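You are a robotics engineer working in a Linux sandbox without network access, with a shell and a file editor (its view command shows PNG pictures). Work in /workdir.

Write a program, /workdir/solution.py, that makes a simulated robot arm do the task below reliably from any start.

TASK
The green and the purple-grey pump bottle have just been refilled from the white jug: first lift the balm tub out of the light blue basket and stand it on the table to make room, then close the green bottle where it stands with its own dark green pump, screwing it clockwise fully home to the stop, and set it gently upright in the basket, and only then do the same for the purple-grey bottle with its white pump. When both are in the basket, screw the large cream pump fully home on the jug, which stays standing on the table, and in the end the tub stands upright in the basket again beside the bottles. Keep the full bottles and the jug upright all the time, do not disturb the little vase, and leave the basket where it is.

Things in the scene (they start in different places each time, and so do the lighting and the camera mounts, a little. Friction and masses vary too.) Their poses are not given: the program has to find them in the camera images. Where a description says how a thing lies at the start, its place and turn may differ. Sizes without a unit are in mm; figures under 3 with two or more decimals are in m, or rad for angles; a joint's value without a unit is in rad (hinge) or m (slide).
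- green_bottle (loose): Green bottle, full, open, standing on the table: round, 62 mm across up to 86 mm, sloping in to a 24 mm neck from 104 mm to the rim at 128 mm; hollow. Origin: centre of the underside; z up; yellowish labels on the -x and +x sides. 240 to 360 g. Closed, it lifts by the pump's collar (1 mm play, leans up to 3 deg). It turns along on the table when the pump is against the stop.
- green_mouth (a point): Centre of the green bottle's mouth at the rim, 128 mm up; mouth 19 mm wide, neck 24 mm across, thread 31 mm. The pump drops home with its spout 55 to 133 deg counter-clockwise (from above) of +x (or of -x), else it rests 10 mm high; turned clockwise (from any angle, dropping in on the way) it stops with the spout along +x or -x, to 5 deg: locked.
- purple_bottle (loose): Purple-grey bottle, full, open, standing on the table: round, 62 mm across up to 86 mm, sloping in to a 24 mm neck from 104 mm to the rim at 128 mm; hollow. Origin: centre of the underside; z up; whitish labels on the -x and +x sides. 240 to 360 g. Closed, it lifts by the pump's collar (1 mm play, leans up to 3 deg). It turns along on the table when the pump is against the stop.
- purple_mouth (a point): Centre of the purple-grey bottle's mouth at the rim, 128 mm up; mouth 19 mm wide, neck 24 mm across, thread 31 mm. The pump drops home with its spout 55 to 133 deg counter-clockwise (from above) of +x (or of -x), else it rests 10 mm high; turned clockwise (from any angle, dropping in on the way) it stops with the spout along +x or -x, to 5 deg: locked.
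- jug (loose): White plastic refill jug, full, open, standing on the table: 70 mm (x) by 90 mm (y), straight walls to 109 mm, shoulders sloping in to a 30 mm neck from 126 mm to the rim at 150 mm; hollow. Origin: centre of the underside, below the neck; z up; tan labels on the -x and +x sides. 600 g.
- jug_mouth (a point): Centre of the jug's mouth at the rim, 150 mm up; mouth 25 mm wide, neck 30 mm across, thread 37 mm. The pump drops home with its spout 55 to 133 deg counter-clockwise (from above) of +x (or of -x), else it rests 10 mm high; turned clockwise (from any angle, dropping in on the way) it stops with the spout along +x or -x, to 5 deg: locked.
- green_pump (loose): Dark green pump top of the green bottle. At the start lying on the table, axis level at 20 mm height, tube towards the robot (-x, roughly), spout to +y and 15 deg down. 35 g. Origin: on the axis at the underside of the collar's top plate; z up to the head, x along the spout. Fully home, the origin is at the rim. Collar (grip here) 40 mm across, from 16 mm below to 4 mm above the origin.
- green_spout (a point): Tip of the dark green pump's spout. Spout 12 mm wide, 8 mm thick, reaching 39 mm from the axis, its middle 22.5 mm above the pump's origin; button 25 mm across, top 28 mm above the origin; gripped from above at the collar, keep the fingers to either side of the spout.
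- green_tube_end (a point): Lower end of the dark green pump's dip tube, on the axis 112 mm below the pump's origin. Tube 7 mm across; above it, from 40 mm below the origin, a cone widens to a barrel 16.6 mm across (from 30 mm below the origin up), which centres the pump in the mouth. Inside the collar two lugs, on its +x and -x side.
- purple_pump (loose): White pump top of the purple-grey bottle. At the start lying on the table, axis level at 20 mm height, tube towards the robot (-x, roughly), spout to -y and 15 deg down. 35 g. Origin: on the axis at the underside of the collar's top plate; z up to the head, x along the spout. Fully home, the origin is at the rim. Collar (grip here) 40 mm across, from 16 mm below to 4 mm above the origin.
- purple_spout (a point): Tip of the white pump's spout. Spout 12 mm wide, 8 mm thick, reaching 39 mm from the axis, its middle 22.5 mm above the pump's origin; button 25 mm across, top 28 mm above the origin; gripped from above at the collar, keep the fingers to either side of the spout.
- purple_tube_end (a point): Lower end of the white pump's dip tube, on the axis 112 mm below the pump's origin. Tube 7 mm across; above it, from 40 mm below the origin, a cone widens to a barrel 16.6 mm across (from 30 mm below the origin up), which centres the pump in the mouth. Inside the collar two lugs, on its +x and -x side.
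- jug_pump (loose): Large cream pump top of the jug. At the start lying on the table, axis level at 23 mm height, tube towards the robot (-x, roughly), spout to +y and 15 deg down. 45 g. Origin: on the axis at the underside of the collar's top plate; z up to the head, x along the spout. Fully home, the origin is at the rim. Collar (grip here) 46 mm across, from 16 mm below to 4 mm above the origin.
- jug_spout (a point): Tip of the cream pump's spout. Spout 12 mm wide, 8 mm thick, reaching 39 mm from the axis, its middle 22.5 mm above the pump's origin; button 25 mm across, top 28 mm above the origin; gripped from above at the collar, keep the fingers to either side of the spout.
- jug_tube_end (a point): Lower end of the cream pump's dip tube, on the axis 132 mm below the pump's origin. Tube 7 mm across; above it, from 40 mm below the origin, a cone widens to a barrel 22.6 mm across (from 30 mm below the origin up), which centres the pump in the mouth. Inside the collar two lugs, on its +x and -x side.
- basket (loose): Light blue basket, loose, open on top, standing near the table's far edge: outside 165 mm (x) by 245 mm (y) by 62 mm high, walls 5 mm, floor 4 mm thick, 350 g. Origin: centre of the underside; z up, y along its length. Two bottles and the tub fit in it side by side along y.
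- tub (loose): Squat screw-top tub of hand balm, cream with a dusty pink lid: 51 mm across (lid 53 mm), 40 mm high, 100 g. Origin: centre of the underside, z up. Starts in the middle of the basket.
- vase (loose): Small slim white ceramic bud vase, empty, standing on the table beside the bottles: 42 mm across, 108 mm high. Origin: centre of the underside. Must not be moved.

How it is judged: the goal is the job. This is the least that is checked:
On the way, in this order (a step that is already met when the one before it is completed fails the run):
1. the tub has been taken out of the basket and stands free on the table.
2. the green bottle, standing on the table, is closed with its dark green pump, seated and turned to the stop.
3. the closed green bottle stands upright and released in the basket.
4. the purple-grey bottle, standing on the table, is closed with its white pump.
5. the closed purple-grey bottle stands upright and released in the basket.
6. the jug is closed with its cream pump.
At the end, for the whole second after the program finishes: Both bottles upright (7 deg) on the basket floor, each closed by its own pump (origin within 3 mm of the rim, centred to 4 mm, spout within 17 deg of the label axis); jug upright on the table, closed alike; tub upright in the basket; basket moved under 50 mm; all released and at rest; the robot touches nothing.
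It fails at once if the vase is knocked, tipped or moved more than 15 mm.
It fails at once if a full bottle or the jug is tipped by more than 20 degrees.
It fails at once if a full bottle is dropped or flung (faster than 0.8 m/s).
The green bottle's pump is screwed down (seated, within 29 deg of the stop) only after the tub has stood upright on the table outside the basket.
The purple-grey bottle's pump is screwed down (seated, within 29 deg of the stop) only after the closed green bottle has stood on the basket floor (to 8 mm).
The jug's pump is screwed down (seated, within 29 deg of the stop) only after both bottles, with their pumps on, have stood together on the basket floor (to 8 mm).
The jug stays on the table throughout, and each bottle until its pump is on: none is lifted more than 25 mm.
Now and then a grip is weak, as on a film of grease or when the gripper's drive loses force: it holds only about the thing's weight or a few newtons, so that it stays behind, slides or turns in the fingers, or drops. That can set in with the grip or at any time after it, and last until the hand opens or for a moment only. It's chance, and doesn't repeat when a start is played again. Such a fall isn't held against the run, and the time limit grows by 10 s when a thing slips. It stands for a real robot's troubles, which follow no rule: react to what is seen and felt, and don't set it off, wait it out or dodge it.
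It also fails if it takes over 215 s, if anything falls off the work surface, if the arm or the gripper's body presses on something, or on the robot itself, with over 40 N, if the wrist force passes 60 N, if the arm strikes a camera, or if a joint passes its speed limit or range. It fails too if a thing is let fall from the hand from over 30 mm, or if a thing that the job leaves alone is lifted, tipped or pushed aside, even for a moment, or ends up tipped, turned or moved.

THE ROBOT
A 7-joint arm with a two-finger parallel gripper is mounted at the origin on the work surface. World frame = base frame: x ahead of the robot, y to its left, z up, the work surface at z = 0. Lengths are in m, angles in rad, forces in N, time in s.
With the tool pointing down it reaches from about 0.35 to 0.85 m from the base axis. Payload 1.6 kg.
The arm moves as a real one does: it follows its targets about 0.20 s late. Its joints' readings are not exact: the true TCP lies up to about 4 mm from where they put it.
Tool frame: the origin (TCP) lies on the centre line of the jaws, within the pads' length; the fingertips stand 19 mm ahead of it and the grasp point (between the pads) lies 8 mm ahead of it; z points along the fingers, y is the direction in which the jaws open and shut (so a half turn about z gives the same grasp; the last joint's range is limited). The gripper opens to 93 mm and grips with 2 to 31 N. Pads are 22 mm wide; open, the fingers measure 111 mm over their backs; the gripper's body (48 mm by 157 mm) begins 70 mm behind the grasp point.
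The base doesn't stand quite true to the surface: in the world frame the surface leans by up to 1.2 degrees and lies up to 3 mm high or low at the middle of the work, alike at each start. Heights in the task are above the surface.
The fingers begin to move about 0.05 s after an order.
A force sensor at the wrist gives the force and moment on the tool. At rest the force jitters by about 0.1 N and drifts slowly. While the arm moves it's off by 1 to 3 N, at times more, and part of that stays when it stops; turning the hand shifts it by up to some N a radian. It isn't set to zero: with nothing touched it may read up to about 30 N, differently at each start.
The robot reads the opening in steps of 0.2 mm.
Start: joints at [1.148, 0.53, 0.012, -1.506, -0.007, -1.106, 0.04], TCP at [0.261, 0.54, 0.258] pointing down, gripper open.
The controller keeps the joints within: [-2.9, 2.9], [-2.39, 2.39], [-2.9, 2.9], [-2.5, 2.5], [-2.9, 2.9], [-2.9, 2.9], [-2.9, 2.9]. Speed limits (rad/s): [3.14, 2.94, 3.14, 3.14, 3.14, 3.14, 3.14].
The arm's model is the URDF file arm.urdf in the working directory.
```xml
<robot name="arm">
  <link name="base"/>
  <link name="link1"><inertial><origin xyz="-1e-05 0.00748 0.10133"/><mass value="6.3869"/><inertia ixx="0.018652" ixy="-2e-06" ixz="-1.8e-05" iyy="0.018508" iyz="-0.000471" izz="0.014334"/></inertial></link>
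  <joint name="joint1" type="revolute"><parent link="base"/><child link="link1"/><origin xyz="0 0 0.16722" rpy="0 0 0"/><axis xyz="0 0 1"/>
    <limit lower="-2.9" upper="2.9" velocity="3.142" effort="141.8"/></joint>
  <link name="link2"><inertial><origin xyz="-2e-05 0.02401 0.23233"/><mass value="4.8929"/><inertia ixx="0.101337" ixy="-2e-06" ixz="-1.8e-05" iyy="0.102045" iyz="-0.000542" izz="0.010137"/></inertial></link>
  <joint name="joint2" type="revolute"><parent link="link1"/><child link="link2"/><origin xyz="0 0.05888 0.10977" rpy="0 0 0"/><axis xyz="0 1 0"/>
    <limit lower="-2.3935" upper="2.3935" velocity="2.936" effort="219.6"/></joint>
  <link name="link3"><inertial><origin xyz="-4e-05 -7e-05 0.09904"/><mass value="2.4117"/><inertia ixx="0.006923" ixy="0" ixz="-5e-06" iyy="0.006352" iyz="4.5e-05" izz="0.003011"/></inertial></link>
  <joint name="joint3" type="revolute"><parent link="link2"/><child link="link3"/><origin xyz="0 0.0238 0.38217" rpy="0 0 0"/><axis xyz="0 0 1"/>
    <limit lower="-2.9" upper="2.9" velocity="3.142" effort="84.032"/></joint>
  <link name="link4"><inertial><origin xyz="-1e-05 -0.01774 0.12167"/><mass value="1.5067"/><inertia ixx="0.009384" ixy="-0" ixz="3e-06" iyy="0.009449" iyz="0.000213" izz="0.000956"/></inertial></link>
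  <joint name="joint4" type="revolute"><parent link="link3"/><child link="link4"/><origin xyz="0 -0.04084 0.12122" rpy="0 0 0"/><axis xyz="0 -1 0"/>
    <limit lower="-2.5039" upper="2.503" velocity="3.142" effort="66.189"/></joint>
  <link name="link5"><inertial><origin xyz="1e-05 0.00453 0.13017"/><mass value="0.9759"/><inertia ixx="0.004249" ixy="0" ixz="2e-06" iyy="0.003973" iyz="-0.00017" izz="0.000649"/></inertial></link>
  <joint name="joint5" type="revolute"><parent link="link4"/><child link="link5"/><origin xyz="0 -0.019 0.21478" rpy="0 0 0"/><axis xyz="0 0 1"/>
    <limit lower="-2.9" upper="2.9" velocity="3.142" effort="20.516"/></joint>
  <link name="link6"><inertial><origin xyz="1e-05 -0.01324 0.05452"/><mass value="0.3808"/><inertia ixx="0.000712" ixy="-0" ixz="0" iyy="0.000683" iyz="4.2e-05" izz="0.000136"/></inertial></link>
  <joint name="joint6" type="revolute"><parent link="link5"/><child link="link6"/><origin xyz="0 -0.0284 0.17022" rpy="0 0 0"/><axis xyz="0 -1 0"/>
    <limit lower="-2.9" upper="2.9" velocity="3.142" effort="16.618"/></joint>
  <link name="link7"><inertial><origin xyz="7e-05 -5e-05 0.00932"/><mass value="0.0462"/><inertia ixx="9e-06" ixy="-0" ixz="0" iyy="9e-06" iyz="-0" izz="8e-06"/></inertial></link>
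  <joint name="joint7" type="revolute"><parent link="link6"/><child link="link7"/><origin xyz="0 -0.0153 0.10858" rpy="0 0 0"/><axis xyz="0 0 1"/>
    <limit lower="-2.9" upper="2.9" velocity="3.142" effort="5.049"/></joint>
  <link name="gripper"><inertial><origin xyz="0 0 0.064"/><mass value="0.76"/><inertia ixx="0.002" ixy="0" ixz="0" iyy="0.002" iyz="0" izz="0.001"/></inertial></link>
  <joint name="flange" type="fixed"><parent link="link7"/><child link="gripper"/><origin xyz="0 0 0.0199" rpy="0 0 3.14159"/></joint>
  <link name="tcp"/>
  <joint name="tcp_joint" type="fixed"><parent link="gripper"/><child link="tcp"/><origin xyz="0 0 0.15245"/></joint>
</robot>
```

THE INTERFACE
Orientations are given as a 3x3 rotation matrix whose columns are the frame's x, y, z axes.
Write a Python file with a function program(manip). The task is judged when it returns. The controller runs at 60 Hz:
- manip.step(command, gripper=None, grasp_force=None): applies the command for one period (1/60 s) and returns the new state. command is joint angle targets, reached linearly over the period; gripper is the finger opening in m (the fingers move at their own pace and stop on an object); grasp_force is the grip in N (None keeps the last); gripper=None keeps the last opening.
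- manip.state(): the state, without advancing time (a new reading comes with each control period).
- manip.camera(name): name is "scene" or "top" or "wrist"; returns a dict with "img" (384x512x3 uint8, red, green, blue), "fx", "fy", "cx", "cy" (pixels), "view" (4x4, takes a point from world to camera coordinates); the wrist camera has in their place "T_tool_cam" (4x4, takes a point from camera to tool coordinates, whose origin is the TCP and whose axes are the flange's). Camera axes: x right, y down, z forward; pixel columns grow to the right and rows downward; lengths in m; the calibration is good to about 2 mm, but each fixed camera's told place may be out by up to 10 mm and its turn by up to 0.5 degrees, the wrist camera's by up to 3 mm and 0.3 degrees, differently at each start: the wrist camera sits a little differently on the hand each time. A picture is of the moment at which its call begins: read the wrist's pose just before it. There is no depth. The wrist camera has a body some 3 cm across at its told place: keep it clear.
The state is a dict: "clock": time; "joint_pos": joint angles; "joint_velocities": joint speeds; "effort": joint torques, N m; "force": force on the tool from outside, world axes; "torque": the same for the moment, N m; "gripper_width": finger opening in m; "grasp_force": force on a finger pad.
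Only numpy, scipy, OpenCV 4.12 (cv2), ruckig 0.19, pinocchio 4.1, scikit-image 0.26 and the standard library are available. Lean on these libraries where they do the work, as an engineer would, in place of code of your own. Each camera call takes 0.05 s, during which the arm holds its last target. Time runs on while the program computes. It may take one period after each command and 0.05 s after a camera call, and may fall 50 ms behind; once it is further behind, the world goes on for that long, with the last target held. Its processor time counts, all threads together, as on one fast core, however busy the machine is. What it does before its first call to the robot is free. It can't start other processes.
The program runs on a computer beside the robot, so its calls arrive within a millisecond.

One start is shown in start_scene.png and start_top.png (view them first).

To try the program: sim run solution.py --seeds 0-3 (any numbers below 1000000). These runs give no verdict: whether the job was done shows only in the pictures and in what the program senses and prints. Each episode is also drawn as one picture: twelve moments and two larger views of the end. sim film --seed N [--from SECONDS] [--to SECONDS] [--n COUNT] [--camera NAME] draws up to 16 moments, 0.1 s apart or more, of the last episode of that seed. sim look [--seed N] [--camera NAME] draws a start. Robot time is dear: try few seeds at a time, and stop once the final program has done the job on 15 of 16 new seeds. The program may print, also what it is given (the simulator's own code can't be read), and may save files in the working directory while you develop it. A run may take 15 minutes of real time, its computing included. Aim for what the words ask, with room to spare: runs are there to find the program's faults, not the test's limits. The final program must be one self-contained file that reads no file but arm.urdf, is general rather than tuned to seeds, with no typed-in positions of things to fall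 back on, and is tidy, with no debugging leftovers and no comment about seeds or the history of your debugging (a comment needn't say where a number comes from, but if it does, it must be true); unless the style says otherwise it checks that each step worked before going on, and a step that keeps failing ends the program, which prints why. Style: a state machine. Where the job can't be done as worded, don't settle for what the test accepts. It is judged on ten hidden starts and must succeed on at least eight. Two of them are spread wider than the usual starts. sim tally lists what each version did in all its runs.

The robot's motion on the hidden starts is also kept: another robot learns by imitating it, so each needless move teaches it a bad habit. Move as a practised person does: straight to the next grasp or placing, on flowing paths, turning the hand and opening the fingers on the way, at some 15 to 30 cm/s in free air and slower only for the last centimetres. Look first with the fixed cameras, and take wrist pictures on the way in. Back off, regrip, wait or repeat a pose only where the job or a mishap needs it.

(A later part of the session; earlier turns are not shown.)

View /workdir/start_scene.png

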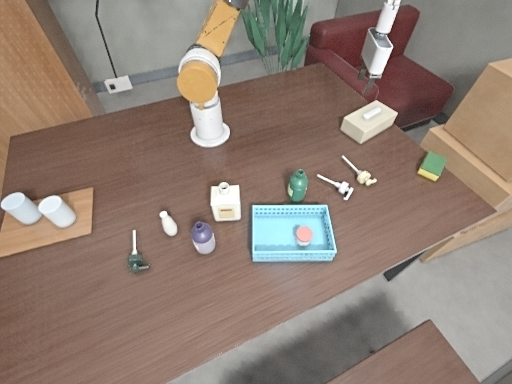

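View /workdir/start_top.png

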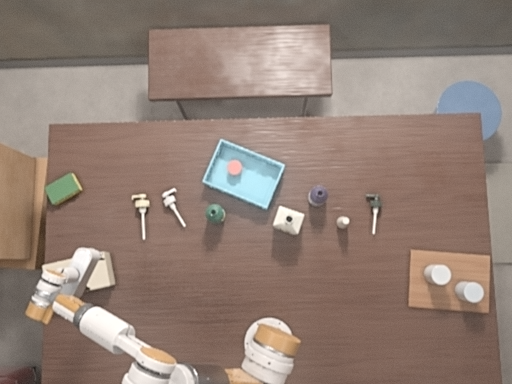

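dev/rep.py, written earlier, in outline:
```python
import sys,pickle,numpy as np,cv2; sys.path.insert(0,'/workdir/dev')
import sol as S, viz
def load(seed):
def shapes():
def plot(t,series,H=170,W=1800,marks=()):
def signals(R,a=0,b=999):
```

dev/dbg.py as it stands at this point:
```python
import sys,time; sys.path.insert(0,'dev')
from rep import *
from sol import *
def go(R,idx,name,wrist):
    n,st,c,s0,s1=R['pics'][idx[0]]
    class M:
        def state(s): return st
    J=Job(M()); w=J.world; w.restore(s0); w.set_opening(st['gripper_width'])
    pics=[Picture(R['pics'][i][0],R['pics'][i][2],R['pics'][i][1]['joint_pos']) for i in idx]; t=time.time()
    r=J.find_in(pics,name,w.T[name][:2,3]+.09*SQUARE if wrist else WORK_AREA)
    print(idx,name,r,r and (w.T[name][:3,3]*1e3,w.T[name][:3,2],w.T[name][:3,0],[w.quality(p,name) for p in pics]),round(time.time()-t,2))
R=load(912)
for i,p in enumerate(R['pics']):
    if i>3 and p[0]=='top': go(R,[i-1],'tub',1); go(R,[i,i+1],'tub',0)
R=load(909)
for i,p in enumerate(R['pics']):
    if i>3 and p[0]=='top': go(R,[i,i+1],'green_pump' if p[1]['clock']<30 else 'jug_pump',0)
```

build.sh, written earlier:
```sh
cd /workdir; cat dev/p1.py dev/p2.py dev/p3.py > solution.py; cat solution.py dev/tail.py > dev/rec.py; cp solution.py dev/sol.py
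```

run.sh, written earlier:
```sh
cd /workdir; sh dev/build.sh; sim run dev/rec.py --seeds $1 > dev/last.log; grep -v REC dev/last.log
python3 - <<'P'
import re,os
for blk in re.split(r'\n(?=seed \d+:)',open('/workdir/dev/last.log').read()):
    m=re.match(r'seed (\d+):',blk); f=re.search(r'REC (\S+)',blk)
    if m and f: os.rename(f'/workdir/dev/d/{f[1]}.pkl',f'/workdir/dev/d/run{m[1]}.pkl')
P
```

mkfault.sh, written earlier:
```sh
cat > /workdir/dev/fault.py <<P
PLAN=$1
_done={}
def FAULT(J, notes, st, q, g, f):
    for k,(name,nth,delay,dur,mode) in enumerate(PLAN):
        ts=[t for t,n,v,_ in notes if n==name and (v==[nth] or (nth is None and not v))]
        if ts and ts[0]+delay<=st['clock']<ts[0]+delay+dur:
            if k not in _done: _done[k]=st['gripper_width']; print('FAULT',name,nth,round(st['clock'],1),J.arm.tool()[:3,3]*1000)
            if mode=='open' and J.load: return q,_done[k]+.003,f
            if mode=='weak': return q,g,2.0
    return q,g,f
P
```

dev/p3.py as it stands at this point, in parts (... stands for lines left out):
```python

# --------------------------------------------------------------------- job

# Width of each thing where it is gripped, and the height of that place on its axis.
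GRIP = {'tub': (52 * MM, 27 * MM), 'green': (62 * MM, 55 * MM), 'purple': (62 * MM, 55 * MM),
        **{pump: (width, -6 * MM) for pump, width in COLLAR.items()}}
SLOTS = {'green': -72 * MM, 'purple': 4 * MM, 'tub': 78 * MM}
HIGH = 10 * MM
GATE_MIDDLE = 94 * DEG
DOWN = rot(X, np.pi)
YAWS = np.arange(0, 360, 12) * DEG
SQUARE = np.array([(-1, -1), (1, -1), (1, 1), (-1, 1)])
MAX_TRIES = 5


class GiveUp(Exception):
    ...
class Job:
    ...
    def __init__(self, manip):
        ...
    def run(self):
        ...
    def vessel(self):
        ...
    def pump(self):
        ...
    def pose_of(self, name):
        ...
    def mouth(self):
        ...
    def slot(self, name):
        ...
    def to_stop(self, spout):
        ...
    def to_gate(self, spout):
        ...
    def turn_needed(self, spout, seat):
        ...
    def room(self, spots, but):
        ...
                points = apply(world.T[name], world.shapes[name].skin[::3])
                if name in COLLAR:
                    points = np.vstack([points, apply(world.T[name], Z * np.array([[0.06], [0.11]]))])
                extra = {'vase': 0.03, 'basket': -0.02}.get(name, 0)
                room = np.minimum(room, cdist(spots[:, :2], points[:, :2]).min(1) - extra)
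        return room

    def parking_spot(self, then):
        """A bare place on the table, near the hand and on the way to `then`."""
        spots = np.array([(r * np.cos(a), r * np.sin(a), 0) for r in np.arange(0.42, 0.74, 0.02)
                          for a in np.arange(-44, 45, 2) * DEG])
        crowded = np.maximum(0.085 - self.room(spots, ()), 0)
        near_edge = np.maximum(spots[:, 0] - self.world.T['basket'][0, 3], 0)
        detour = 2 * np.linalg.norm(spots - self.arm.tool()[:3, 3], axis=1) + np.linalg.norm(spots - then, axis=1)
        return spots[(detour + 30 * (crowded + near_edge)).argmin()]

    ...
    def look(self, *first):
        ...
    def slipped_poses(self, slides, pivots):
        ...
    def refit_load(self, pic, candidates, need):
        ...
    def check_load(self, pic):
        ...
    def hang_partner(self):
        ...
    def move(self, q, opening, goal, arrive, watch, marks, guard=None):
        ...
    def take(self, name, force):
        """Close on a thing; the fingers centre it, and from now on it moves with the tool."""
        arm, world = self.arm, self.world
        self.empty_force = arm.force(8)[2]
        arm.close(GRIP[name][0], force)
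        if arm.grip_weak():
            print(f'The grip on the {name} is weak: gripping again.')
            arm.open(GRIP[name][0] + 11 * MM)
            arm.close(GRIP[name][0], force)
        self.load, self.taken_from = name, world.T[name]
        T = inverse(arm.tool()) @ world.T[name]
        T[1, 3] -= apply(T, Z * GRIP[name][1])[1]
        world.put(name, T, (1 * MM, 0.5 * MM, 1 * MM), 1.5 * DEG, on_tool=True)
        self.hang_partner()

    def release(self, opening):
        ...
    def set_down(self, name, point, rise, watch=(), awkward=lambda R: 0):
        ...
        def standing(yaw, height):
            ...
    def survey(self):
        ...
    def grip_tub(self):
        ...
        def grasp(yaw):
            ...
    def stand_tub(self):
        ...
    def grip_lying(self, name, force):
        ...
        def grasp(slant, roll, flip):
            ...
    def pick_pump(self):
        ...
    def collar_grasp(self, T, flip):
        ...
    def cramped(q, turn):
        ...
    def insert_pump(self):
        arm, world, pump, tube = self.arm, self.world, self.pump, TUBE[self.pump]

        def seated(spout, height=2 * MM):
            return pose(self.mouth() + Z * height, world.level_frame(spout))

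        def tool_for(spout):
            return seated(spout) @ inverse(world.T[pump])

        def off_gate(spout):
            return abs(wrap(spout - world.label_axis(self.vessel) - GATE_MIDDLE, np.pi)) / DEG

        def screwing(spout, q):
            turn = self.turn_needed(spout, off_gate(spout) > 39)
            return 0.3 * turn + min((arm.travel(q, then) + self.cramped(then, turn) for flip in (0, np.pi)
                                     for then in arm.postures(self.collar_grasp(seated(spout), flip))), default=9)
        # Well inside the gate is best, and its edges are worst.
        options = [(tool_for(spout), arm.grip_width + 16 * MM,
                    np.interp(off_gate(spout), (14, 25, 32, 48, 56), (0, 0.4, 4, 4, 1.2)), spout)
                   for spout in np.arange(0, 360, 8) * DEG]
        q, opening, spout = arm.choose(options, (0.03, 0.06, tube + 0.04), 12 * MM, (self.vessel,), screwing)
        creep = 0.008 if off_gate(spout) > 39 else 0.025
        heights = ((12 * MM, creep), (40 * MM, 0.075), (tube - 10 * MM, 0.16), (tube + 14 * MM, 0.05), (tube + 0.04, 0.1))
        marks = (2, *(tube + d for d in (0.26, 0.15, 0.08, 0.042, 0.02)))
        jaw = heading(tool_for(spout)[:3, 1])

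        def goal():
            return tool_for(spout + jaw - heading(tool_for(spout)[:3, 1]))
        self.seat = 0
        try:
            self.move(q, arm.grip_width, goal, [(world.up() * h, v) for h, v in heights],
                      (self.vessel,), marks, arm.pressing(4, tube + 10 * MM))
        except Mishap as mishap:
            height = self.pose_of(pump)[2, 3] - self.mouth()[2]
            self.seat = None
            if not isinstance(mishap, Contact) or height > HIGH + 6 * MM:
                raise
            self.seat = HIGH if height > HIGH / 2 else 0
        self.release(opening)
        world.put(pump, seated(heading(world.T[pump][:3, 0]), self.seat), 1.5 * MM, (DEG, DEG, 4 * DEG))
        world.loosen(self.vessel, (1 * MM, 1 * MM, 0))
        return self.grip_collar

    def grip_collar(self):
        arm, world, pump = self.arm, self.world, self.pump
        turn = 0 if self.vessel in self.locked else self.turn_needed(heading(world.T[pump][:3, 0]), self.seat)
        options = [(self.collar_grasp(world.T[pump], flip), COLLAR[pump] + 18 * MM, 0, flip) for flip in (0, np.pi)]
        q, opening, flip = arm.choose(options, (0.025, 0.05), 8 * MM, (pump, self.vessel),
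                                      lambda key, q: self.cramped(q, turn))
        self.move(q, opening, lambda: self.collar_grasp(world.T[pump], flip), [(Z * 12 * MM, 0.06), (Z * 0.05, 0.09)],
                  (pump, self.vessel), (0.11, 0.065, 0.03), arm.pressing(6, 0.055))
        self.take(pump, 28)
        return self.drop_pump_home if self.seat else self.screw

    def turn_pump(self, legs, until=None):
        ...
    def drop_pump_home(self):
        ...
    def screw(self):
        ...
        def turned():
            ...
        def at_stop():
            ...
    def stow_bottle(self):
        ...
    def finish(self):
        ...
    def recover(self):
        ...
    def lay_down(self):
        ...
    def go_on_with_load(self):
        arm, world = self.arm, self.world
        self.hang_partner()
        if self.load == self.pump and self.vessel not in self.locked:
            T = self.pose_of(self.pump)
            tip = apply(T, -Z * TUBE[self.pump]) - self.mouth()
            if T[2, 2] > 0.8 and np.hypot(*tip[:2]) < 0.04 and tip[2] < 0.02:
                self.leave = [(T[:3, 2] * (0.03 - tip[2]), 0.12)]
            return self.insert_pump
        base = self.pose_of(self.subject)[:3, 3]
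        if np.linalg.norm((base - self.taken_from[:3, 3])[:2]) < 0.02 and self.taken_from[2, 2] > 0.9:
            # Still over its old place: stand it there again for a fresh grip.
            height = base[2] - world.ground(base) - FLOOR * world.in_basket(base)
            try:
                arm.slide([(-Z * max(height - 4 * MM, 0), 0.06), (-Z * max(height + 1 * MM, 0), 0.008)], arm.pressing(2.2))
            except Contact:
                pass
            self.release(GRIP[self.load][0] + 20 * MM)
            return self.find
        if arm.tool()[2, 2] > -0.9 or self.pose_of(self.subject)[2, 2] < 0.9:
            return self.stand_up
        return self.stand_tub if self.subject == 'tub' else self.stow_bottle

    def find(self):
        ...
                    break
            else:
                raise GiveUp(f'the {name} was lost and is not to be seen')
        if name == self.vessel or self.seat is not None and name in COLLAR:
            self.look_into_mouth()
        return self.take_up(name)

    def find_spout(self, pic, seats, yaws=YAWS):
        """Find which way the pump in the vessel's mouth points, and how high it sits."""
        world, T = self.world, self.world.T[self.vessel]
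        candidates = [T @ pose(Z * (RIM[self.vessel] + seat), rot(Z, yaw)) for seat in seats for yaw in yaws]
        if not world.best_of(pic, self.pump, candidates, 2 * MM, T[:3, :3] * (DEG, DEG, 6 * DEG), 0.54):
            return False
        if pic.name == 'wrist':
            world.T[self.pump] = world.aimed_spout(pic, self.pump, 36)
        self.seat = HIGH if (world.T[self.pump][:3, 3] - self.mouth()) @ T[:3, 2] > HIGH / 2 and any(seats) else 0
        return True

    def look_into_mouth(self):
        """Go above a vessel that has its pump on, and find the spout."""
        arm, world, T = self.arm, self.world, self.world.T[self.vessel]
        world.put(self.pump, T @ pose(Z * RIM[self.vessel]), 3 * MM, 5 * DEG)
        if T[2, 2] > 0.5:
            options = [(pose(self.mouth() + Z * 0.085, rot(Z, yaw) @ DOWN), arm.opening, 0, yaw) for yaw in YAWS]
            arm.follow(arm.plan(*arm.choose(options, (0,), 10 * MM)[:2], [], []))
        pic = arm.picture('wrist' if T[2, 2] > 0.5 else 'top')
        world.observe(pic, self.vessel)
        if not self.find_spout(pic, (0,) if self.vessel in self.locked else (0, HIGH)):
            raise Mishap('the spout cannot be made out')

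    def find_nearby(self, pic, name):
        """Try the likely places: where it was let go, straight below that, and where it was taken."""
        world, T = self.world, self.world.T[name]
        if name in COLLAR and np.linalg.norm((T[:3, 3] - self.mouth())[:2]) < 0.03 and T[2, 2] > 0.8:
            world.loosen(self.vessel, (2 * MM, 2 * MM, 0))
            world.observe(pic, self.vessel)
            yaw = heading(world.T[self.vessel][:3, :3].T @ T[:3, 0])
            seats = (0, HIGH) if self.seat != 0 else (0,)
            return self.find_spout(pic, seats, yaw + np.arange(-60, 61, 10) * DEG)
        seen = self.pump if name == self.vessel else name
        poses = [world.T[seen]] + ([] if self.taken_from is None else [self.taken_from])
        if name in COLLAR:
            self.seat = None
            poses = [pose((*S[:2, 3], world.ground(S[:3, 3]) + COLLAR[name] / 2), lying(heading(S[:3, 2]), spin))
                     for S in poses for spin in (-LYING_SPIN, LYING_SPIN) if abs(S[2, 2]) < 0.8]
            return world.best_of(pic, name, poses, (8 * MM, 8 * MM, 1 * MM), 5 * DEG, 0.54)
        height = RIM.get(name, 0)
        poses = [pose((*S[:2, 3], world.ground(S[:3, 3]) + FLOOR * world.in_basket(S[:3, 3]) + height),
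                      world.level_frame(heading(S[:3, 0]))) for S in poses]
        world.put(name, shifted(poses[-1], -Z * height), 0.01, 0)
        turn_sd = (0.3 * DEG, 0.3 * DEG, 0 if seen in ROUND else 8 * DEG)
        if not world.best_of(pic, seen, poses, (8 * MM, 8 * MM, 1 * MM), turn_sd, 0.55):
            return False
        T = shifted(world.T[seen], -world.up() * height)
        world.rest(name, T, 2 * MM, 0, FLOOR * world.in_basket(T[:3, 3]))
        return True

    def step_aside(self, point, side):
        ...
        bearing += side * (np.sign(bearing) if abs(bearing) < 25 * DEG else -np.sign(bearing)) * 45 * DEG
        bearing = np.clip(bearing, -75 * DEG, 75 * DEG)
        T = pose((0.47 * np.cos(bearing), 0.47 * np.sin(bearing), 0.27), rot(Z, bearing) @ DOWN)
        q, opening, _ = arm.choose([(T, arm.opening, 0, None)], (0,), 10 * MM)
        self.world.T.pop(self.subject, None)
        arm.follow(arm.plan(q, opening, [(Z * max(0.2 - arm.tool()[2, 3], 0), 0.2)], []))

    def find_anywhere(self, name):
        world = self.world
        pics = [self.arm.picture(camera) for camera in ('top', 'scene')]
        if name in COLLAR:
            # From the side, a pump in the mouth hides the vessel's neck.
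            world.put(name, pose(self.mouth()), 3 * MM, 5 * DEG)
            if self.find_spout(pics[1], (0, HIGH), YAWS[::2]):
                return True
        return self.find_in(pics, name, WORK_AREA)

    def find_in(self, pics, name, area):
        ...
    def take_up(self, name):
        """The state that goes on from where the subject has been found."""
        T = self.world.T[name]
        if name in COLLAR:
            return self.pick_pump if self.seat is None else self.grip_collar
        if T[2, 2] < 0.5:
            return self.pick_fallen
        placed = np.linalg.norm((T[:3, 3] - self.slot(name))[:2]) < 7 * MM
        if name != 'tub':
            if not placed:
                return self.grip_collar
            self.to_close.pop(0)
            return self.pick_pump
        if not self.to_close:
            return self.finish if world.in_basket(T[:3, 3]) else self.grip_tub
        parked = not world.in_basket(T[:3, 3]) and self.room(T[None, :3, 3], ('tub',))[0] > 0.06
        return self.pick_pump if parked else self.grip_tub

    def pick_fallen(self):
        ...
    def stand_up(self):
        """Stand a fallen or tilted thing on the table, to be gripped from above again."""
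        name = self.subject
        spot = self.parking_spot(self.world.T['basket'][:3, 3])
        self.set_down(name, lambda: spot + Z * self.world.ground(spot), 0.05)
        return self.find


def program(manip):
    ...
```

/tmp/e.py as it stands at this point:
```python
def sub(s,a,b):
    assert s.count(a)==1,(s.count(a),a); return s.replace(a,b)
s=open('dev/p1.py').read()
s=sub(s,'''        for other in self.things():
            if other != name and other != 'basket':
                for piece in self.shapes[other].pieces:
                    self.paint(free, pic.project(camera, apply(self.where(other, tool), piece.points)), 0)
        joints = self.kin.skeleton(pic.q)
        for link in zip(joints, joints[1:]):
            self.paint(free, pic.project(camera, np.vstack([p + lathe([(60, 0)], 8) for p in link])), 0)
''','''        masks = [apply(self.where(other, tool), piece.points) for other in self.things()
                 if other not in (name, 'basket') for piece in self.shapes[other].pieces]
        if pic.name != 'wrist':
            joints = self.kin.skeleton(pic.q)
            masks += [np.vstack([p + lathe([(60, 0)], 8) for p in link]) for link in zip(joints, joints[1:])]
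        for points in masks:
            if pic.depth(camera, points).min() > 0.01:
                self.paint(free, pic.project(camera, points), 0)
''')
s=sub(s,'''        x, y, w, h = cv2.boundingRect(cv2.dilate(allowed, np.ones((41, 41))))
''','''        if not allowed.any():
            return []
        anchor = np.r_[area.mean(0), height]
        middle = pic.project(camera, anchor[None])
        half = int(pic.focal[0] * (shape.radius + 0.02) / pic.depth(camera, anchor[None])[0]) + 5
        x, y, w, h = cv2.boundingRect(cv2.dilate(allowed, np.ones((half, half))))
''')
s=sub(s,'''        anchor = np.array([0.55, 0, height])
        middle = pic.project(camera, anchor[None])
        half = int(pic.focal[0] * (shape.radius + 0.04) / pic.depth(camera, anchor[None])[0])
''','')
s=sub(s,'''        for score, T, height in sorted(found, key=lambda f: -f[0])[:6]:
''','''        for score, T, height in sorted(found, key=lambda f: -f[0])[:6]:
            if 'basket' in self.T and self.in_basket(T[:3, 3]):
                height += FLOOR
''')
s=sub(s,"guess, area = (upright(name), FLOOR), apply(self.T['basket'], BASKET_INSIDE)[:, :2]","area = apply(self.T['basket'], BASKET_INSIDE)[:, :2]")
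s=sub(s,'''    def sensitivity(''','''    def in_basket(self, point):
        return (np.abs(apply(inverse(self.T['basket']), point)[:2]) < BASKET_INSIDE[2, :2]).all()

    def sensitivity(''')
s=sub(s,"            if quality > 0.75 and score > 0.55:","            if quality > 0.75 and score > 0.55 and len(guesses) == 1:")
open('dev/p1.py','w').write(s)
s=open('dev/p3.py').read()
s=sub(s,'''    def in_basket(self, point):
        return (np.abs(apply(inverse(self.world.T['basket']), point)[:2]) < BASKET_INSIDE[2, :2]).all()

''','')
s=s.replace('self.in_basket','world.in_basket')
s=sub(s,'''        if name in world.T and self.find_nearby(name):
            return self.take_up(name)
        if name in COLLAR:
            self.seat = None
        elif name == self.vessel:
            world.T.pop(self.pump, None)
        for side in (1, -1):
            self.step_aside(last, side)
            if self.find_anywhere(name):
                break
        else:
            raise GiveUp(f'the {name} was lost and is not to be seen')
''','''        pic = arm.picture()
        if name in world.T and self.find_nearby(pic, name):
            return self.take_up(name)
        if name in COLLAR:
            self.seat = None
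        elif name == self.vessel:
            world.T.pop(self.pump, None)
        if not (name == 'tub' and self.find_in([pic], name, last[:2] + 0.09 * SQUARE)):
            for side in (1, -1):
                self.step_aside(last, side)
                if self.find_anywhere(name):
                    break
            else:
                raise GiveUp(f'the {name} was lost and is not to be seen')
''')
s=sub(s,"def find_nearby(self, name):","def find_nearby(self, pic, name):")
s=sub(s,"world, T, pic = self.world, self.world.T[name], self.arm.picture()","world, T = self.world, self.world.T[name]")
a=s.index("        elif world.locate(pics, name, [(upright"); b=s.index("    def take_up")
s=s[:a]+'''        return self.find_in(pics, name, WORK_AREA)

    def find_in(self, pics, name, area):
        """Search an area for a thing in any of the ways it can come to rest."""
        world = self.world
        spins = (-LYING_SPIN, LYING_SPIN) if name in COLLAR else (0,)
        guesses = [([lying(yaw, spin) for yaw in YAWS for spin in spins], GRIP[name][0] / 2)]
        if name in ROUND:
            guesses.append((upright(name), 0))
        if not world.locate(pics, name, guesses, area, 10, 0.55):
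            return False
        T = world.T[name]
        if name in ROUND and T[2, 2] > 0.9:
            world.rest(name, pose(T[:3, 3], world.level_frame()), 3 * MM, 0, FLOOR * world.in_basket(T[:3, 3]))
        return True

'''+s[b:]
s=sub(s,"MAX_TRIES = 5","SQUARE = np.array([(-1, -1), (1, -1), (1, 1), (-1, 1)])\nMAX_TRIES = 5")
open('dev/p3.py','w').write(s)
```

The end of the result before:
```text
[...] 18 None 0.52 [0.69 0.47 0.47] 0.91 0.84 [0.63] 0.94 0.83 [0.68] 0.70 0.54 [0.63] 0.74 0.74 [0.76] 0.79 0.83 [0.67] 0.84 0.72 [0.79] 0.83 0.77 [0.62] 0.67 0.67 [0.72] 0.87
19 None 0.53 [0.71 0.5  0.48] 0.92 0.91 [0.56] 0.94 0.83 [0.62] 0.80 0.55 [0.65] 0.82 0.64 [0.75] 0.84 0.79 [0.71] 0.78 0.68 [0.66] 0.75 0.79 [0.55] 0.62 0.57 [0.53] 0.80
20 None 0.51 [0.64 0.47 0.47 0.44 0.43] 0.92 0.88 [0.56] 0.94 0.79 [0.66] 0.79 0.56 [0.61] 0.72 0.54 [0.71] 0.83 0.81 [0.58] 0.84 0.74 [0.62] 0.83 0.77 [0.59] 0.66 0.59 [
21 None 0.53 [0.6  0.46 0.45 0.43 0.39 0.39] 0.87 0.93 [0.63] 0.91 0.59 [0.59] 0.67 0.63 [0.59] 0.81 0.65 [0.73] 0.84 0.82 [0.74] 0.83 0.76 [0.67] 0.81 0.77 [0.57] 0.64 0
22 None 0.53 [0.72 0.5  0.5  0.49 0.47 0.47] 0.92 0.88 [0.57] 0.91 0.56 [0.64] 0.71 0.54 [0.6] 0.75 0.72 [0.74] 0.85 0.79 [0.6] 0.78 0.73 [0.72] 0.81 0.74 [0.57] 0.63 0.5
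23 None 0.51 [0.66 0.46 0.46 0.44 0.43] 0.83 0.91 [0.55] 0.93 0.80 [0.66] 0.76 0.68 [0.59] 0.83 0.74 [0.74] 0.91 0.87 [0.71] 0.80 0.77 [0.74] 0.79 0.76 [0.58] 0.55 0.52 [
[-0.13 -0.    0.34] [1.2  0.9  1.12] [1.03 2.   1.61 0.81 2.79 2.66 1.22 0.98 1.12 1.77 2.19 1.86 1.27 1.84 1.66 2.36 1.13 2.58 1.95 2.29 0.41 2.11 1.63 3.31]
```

```bash
cd /workdir && EXTRA=dev/fault.py sh dev/run.sh 12
```

```text
seed 12: ran (11.07 s, 0.5 s of it while the program computed)
  peaks (forces smoothed over 0.04 s; joint_speed as a share of its limit): {'wrist_N': 5.8, 'joint_speed': 0.55}
  printed:
    FAULT stand_tub green 5.0 [515.4 114.2 117.5]
    5.8 s: stand_tub (tub): the grip gave way
    9.0 s: stand_up (tub): no pose is in reach and free of other things
    9.1 s: stand_up (tub): no pose is in reach and free of other things
    9.3 s: stand_up (tub): no pose is in reach and free of other things
    9.5 s: stand_up (tub): no pose is in reach and free of other things
    9.7 s: stand_up (tub): no pose is in reach and free of other things
    Giving up: stand_up failed 5 times, last because no pose is in reach and free of other things.
    survey@0.0 grip_tub@0.5 stand_tub@4.0 recover@5.8 find@6.5 pick_fallen@6.5 stand_up@9.0 recover@9.0 stand_up@9.1 recover@9.1 stand_up@9.3 recover@9.3 stand_up@9.5 recover@9.5 stand_up@9.7
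seed 12 drawn, picture: /workdir/pics/film_45_12.png
1 run
```

```bash
cd /workdir && cat > dev/dbg.py <<'P'
import sys,time; sys.path.insert(0,'dev')
from rep import *
from sol import *
R=load(12)
n,st,c,s0,s1=R['pics'][-1]
class M:
    def state(s): return st
    def step(s,*a): raise SystemExit('planned')
J=Job(M()); w=J.world; w.restore(s1); J.load=J.subject='tub'; a=J.arm; a.grip_width=.052; a.forces.append(np.zeros(3))
print(a.q, a.tool(), J.world.T['tub'], J.parking_spot(w.T['basket'][:3,3]))
def ch(o,r,want,ignore=()):
    for T,op,c,k in o:
        g=a.clearance([shifted(T,Z*h) for h in (0,*r)],op)
        print(round(k/DEG),T[:3,3],T[:3,2],round(g[0].min()*1e3),round(g[1].min()*1e3),a.postures(T))
    raise SystemExit
a.choose=ch
J.stand_up()
P
OMP_NUM_THREADS=1 python3 dev/dbg.py
```

```text
[ 0.22  1.01 -0.   -1.37  0.08 -1.41  0.05] [[ 0.79  0.12 -0.61  0.51]
 [ 0.1  -0.99 -0.06  0.11]
 [-0.61 -0.02 -0.79  0.04]
 [ 0.    0.    0.    1.  ]] [[-0.63 -0.01  0.77 -0.02]
 [-0.03  1.   -0.01 -0.  ]
 [-0.77 -0.03 -0.63  0.02]
 [ 0.    0.    0.    1.  ]] [0.41 0.09 0.  ]
0 [0.42 0.09 0.04] [-0.77 -0.02 -0.64] -4 8 [array([-0.21,  1.  ,  0.62, -1.67, -0.22, -1.47, -2.65]), array([ 0.58,  1.36, -0.87, -1.36,  0.7 , -1.73,  2.65])]
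12 [0.42 0.09 0.04] [-0.75 -0.18 -0.64] -4 8 [array([-0.21,  1.02,  0.73, -1.7 , -0.37, -1.53, -2.65]), array([ 0.61,  1.29, -0.72, -1.38,  0.51, -1.61,  2.65])]
24 [0.42 0.09 0.04] [-0.69 -0.33 -0.64] -2 8 [array([-0.21,  1.05,  0.84, -1.74, -0.52, -1.6 , -2.65]), array([ 0.63,  1.22, -0.59, -1.43,  0.32, -1.5 ,  2.65])]
36 [0.42 0.09 0.04] [-0.61 -0.46 -0.64] 0 8 [array([ 0.67,  1.16, -0.49, -1.5 ,  0.14, -1.4 ,  2.65])]
48 [0.41 0.09 0.04] [-0.5  -0.58 -0.64] -13 8 [array([ 0.7 ,  1.11, -0.4 , -1.58, -0.02, -1.29,  2.65])]
60 [0.41 0.09 0.04] [-0.36 -0.67 -0.65] -28 8 [array([ 0.75,  1.06, -0.35, -1.68, -0.17, -1.18,  2.65])]
72 [0.41 0.09 0.04] [-0.21 -0.73 -0.65] -17 8 [array([ 0.81,  1.03, -0.33, -1.78, -0.31, -1.06,  2.65])]
84 [0.41 0.09 0.04] [-0.05 -0.76 -0.65] -12 8 [array([ 0.89,  1.01, -0.34, -1.89, -0.44, -0.92,  2.65])]
96 [0.41 0.09 0.04] [ 0.11 -0.76 -0.65] -10 8 [array([ 0.99,  1.02, -0.41, -2.  , -0.56, -0.75,  2.65])]
108 [0.41 0.09 0.04] [ 0.26 -0.72 -0.64] -10 8 [array([ 1.13,  1.06, -0.54, -2.11, -0.67, -0.53,  2.65])]
120 [0.41 0.09 0.04] [ 0.41 -0.65 -0.64] -14 8 []
132 [0.41 0.09 0.04] [ 0.54 -0.55 -0.64] -20 8 []
144 [0.41 0.09 0.04] [ 0.64 -0.42 -0.64] -21 8 []
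156 [0.4  0.09 0.04] [ 0.72 -0.28 -0.64] -6 8 []
168 [0.4  0.09 0.04] [ 0.76 -0.13 -0.63] 7 8 []
180 [0.4  0.09 0.04] [ 0.78  0.04 -0.63] 20 8 []
192 [0.4  0.09 0.04] [ 0.75  0.2  -0.63] 35 8 []
204 [0.41 0.08 0.04] [ 0.7   0.35 -0.63] 36 8 []
216 [0.41 0.08 0.04] [ 0.61  0.48 -0.62] 32 8 []
228 [0.41 0.08 0.04] [ 0.5   0.6  -0.62] 28 8 []
240 [0.41 0.08 0.04] [ 0.37  0.69 -0.62] 25 8 []
252 [0.41 0.08 0.04] [ 0.22  0.75 -0.62] 16 8 []
264 [0.41 0.08 0.04] [ 0.06  0.78 -0.62] -3 8 [array([-0.73,  0.87,  0.54, -2.18,  0.89, -0.62, -2.65])]
276 [0.41 0.08 0.04] [-0.1   0.78 -0.62] -1 8 [array([-0.55,  0.86,  0.36, -2.05,  0.77, -0.83, -2.65])]
288 [0.41 0.08 0.04] [-0.26  0.74 -0.62] -3 8 [array([-0.43,  0.88,  0.28, -1.93,  0.65, -0.98, -2.65])]
300 [0.41 0.08 0.04] [-0.41  0.67 -0.62] -1 8 [array([-0.35,  0.9 ,  0.26, -1.84,  0.52, -1.1 , -2.65])]
312 [0.42 0.08 0.04] [-0.53  0.57 -0.63] -3 8 [array([-0.3 ,  0.92,  0.29, -1.77,  0.38, -1.19, -2.65])]
324 [0.42 0.08 0.04] [-0.64  0.44 -0.63] -3 8 [array([-0.26,  0.94,  0.34, -1.71,  0.23, -1.27, -2.65])]
336 [0.42 0.08 0.04] [-0.71  0.3  -0.63] -3 8 [array([-0.24,  0.96,  0.42, -1.68,  0.08, -1.34, -2.65])]
348 [0.42 0.09 0.04] [-0.76  0.15 -0.63] -3 8 [array([-0.22,  0.98,  0.51, -1.66, -0.07, -1.4 , -2.65])]
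```

```bash
cd /workdir && cat > /tmp/e.py <<'P'
def sub(s,a,b):
    assert s.count(a)==1,(s.count(a),a); return s.replace(a,b)
s=open('dev/p3.py').read()
s=sub(s,"def parking_spot(self, then):","def parking_spot(self, then, room=0.085):")
s=sub(s,"np.maximum(0.085 - self.room","np.maximum(room - self.room")
s=sub(s,"self.parking_spot(self.world.T['basket'][:3, 3])","self.parking_spot(self.world.T['basket'][:3, 3], room=0.15)")
open('dev/p3.py','w').write(s)
P
python3 /tmp/e.py; EXTRA=dev/fault.py sh dev/run.sh 12
```

```text
seed 12: ran (7.4 s, 0.32 s of it while the program computed)
  peaks (forces smoothed over 0.04 s; joint_speed as a share of its limit): {'wrist_N': 1.19, 'joint_speed': 0.16}
  printed:
    FAULT stand_tub green 5.0 [552.8 124.2 117.9]
    5.2 s: stand_tub (tub): the grip gave way
    Traceback (most recent call last):
      File "/workdir/dev/rec.py", line 1881, in program
        J.run()
        ~~~~~^^
      File "/workdir/dev/rec.py", line 1261, in run
        state = state()
      File "/workdir/dev/rec.py", line 1876, in g
        notes.append((J.arm.state['clock'], n, J.to_close[:1], {k: int(v.argmax() * 2) for k, v in J.world.label_votes.items()})); rec('notes', notes[-1]); return f()
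                                                                                                                                                                   ~^^
      File "/workdir/dev/rec.py", line 1717, in find
        return self.take_up(name)
               ~~~~~~~~~~~~^^^^^^
      File "/workdir/dev/rec.py", line 1833, in take_up
        parked = not world.in_basket(T[:3, 3]) and self.room(T[None, :3, 3], ('tub',))[0] > 0.06
                     ^^^^^
    NameError: name 'world' is not defined. Did you mean: 'self.world'?
    survey@0.0 grip_tub@0.5 stand_tub@4.0 recover@5.2 find@6.0
seed 12 drawn, picture: /workdir/pics/film_46_12.png
1 run
```

```bash
cd /workdir && cat > dev/lint.py <<'P'
import symtable,builtins,re,ast
src=open('/workdir/solution.py').read(); top=symtable.symtable(src,'s','exec'); g={s.get_name() for s in top.get_symbols() if s.is_assigned() or s.is_imported() or s.is_namespace()}
def walk(t):
    for s in t.get_symbols():
        if s.is_global() and s.is_referenced() and s.get_name() not in g and not hasattr(builtins,s.get_name()) and s.get_name()!='__file__': print('UNDEFINED',t.get_name(),s.get_name())
    for c in t.get_children(): walk(c)
walk(top)
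tree=ast.parse(src)
for n in g|{x.name for x in ast.walk(tree) if isinstance(x,ast.FunctionDef)}:
    if len(re.findall(r'\b'+n+r'\b',src))<2 and n!='program': print('UNUSED',n)
for f in ast.walk(tree):
    if isinstance(f,ast.FunctionDef):
        st={x.id for x in ast.walk(f) if isinstance(x,ast.Name) and isinstance(x.ctx,ast.Store)}|{a.arg for a in f.args.args}; ld={x.id for x in ast.walk(f) if isinstance(x,ast.Name) and isinstance(x.ctx,ast.Load)}
        if st-ld-{'_','self'}: print('unused local',f.name,st-ld-{'_','self'})
cls={c.name:{x.name for x in c.body if isinstance(x,ast.FunctionDef)}|{x.attr for x in ast.walk(c) if isinstance(x,ast.Attribute) and isinstance(x.ctx,ast.Store)}|{'CAMERAS'} for c in tree.body if isinstance(c,ast.ClassDef)}
for c in tree.body:
    for x in ast.walk(c):
        if isinstance(x,ast.Attribute):
            o=x.value.id if isinstance(x.value,ast.Name) else getattr(x.value,'attr',None); k={'world':'World','arm':'Arm','self':getattr(c,'name',None),'pic':'Picture'}.get(o)
            if k in cls and x.attr not in cls[k] and x.attr not in('CELL','REACH'): print('NO ATTR',k,x.attr,x.lineno)
for i,l in enumerate(src.split('\n')):
    if len(l)>120: print('long',i+1,len(l))
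P
sh dev/build.sh; python3 dev/lint.py
```

```text
UNDEFINED take_up world
long 1536 122
long 1697 123
```

```bash
cd /workdir && cat > /tmp/e.py <<'P'
def sub(s,a,b):
    assert s.count(a)==1,(s.count(a),a); return s.replace(a,b)
s=open('dev/p3.py').read()
s=sub(s,'''        T = self.world.T[name]
        if name in COLLAR:
            return self.pick_pump''','''        world, T = self.world, self.world.T[name]
        if name in COLLAR:
            return self.pick_pump''')
s=sub(s,"(tube - 10 * MM, 0.16), (tube + 14 * MM, 0.05), (tube + 0.04, 0.1))","(tube - 10 * MM, 0.16),\n                   (tube + 14 * MM, 0.05), (tube + 0.04, 0.1))")
s=sub(s,"(-Z * max(height + 1 * MM, 0), 0.008)], arm.pressing(2.2))","(-Z * max(height + 1 * MM, 0), 0.008)],\n                          arm.pressing(2.2))")
open('dev/p3.py','w').write(s)
P
python3 /tmp/e.py; sh dev/build.sh; python3 dev/lint.py;  EXTRA=dev/fault.py sh dev/run.sh 12
```

```text
seed 12: ran (30.93 s, 1.38 s of it while the program computed)
  peaks (forces smoothed over 0.04 s; joint_speed as a share of its limit): {'wrist_N': 5.18, 'joint_speed': 0.52}
  printed:
    FAULT stand_tub green 5.0 [515.4 114.2 117.5]
    5.8 s: stand_tub (tub): the grip gave way
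    FAULT insert_pump green 22.1 [526.8 -68.6 252.3]
    22.4 s: insert_pump (green_pump): the grip gave way
    Giving up: the green_pump was lost and is not to be seen.
    survey@0.0 grip_tub@0.5 stand_tub@4.0 recover@5.8 find@6.5 pick_fallen@6.5 stand_up@9.0 find@13.2 pick_pump@14.0 insert_pump@19.0 recover@22.4 find@23.2
seed 12 drawn, picture: /workdir/pics/film_47_12.png
1 run
```

View /workdir/pics/film_47_12.png

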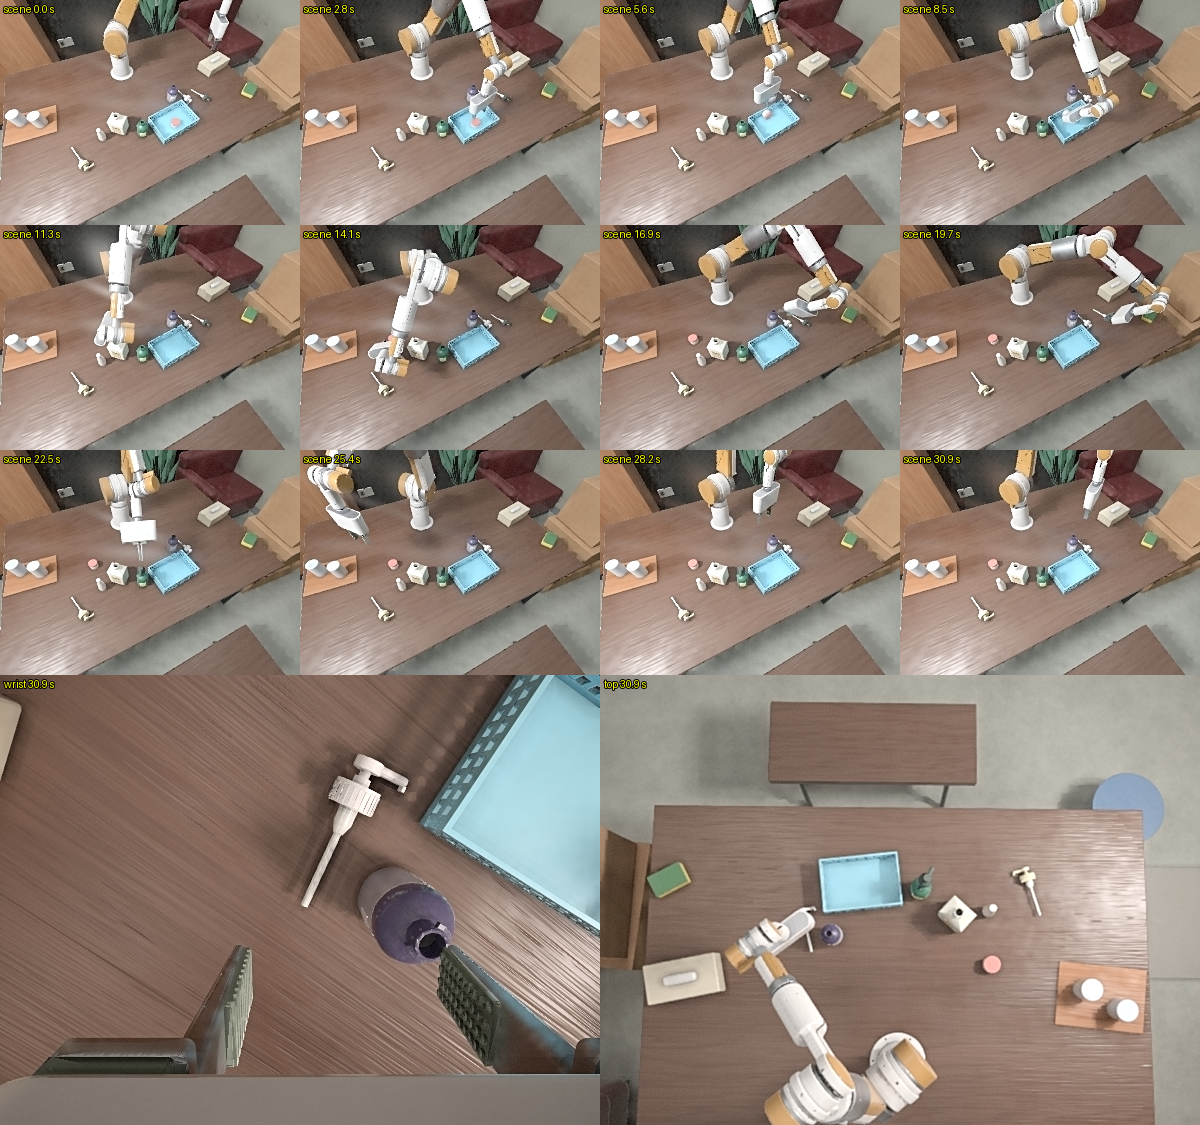

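```bash
cd /workdir && cat > /tmp/e.py <<'P'
def sub(s,a,b):
    assert s.count(a)==1,(s.count(a),a); return s.replace(a,b)
s=open('dev/p3.py').read()
a=s.index("        if name in COLLAR:\n            self.seat = None\n        elif name == self.vessel:"); b=s.index("    def find_spout")
s=s[:a]+'''        if name == 'tub' and self.find_in([pic], name, last[:2] + 0.09 * SQUARE):
            return self.take_up(name)
        if name in COLLAR and np.linalg.norm((last - self.mouth())[:2]) < 0.04 and self.look_into_mouth():
            return self.take_up(name)
        self.seat = None
        if name == self.vessel:
            world.T.pop(self.pump, None)
        for side in (1, -1):
            self.step_aside(last, side)
            if self.find_in([arm.picture('top'), arm.picture('scene')], name, WORK_AREA):
                break
        else:
            if name in COLLAR and self.look_into_mouth():
                return self.take_up(name)
            raise GiveUp(f'the {name} was lost and is not to be seen')
        if name == self.vessel and not self.look_into_mouth():
            raise Mishap('the spout cannot be made out')
        return self.take_up(name)

'''+s[b:]
s=sub(s,'''"""Go above a vessel that has its pump on, and find the spout."""''','''"""Go above the vessel and tell whether its pump is on, finding the spout if so."""''')
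s=sub(s,'''        if not self.find_spout(pic, (0,) if self.vessel in self.locked else (0, HIGH)):
            raise Mishap('the spout cannot be made out')
''','''        return self.find_spout(pic, (0,) if self.vessel in self.locked else (0, HIGH))
''')
a=s.index("    def find_anywhere"); b=s.index("    def find_in")
s=s[:a]+s[b:]
s=sub(s,'''        if pic.name == 'wrist':
            world.T[self.pump] = world.aimed_spout(pic, self.pump, 36)
''','''        if pic.name == 'wrist':
            world.T[self.pump] = world.aimed_spout(pic, self.pump, 36)
            world.check_spout(pic, self.pump)
''')
open('dev/p3.py','w').write(s)
P
python3 /tmp/e.py; sh dev/build.sh; python3 dev/lint.py; sh dev/mkfault.sh "[('insert_pump','green',3.1,.15,'open'), ('stow_bottle','green',1.2,.45,'open'), ('stow_bottle','purple',0.0,.9,'open'),('insert_pump','jug',1.0,.1,'open')]";  EXTRA=dev/fault.py sh dev/run.sh 12
```

```text
seed 12: ran (26.82 s, 2.31 s of it while the program computed)
  peaks (forces smoothed over 0.04 s; joint_speed as a share of its limit): {'wrist_N': 12.56, 'joint_speed': 0.52}
  printed:
    FAULT insert_pump green 13.1 [526.5 -68.5 252.4]
    13.5 s: insert_pump (green_pump): the grip gave way
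    Giving up: the green_pump was lost and is not to be seen.
    survey@0.0 grip_tub@0.5 stand_tub@4.0 pick_pump@6.7 insert_pump@10.0 recover@13.5 find@14.3
seed 12 drawn, picture: /workdir/pics/film_48_12.png
1 run
```

```bash
cd /workdir && python3 dev/rep.py pic 12 13 27 1 4
```

View /workdir/dev/m.png

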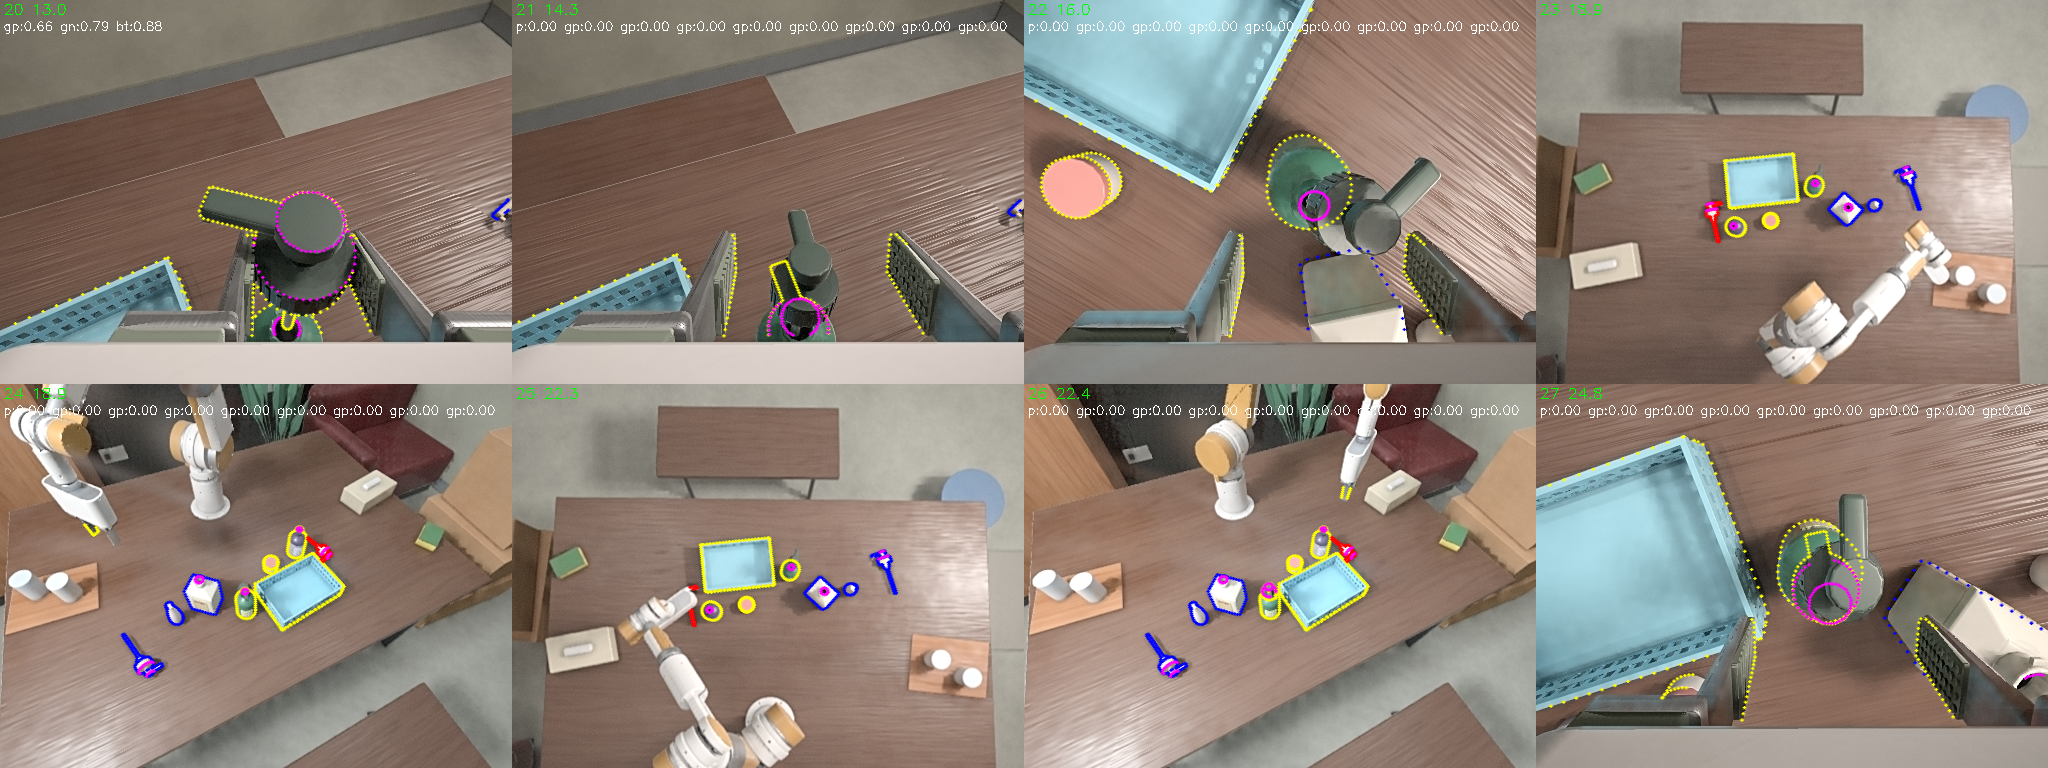

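```bash
cd /workdir && cat > /tmp/e.py <<'P'
def sub(s,a,b):
    assert s.count(a)==1,(s.count(a),a); return s.replace(a,b)
s=open('dev/p3.py').read()
s=sub(s,"HIGH = 10 * MM\n","# Heights over the rim of a pump that rests on the thread, and of one caught aslant on its cone.\nHIGH, PERCHED = 10 * MM, 32 * MM\n")
s=sub(s,'''        return self.find_spout(pic, (0,) if self.vessel in self.locked else (0, HIGH))
''','''        if self.vessel in self.locked:
            return self.find_spout(pic, (0,))
        return self.find_spout(pic, (0, HIGH)) or self.find_perched(pic)

    def find_perched(self, pic):
        world = self.world
        candidates = [pose(self.mouth(), rot(Z, yaw) @ rot(Y, 14 * DEG)) @ pose(Z * PERCHED) for yaw in YAWS[::2]]
        if not world.best_of(pic, self.pump, candidates, 4 * MM, 4 * DEG, 0.4):
            return False
        world.check_spout(pic, self.pump)
        self.seat = PERCHED
        return bool(world.observe(pic, self.pump, 0.52))
''')
s=sub(s,'''        T[1, 3] -= apply(T, Z * GRIP[name][1])[1]
''','''        centre = apply(T, Z * GRIP[name][1])
        T = pose(centre * (1, 0, 1), pin.exp3(np.cross(T[:3, 2], T[:3, 2] * (1, 0, 1)))) @ shifted(T, -centre)
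''')
s=sub(s,"the fingers centre it, and","the fingers centre and square it, and")
s=sub(s,'''        return self.drop_pump_home if self.seat else self.screw
''','''        return {0: self.screw, HIGH: self.drop_pump_home, PERCHED: self.go_on_with_load}[self.seat]
''')
s=sub(s,'''            T = self.pose_of(self.pump)
            tip =''','''            self.seat, T = None, self.pose_of(self.pump)
            tip =''')
s=sub(s,'''        if name in COLLAR and np.linalg.norm((last - self.mouth())[:2]) < 0.04 and self.look_into_mouth():''','''        if name in COLLAR and np.linalg.norm((last - self.mouth())[:2]) < 0.04 and self.look_into_mouth():''')
s=sub(s,"pose(self.mouth() + Z * 0.085, rot(Z, yaw) @ DOWN)","pose(self.mouth() + Z * 0.1, rot(Z, yaw) @ DOWN)")
s=sub(s,"        world.put(self.pump, T @ pose(Z * RIM[self.vessel]), 3 * MM, 5 * DEG)","        world.put(self.pump, T @ pose(Z * (RIM[self.vessel] + PERCHED)), 3 * MM, 5 * DEG)")
s=sub(s,'''        world.observe(pic, self.vessel)
        if self.vessel in self.locked:''','''        world.T[self.pump] = T @ pose(Z * RIM[self.vessel])
        world.observe(pic, self.vessel)
        if self.vessel in self.locked:''')
open('dev/p3.py','w').write(s)
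P
python3 /tmp/e.py; sh dev/build.sh; python3 dev/lint.py; cat > dev/dbg.py <<'P'
import sys,time; sys.path.insert(0,'dev')
from rep import *
from sol import *
R=load(12)
for i in (22,27):
    n,st,c,s0,s1=R['pics'][i]
    class M:
        def state(s): return st
    J=Job(M()); w=J.world; w.restore(s0); w.set_opening(st['gripper_width']); pic=Picture(n,c,st['joint_pos']); t=time.time()
    print(J.find_perched(pic),w.quality(pic,'green_pump'),(w.T['green_pump'][:3,3]-J.mouth())*1e3,w.T['green_pump'][:3,2],w.T['green_pump'][:3,0],w.spout_clarity(pic,'green_pump',w.T['green_pump']),time.time()-t)
P
OMP_NUM_THREADS=1 python3 dev/dbg.py
```

```text
True 0.7545908 [ 15.09 -10.18  35.76] [ 0.21 -0.17  0.96] [ 0.95 -0.19 -0.24] 0.9396097008138895 0.37041211128234863
True 0.7210262 [13.83 -8.05 37.51] [ 0.2  -0.14  0.97] [ 0.95 -0.19 -0.23] 0.8674830489502445 0.37185096740722656
```

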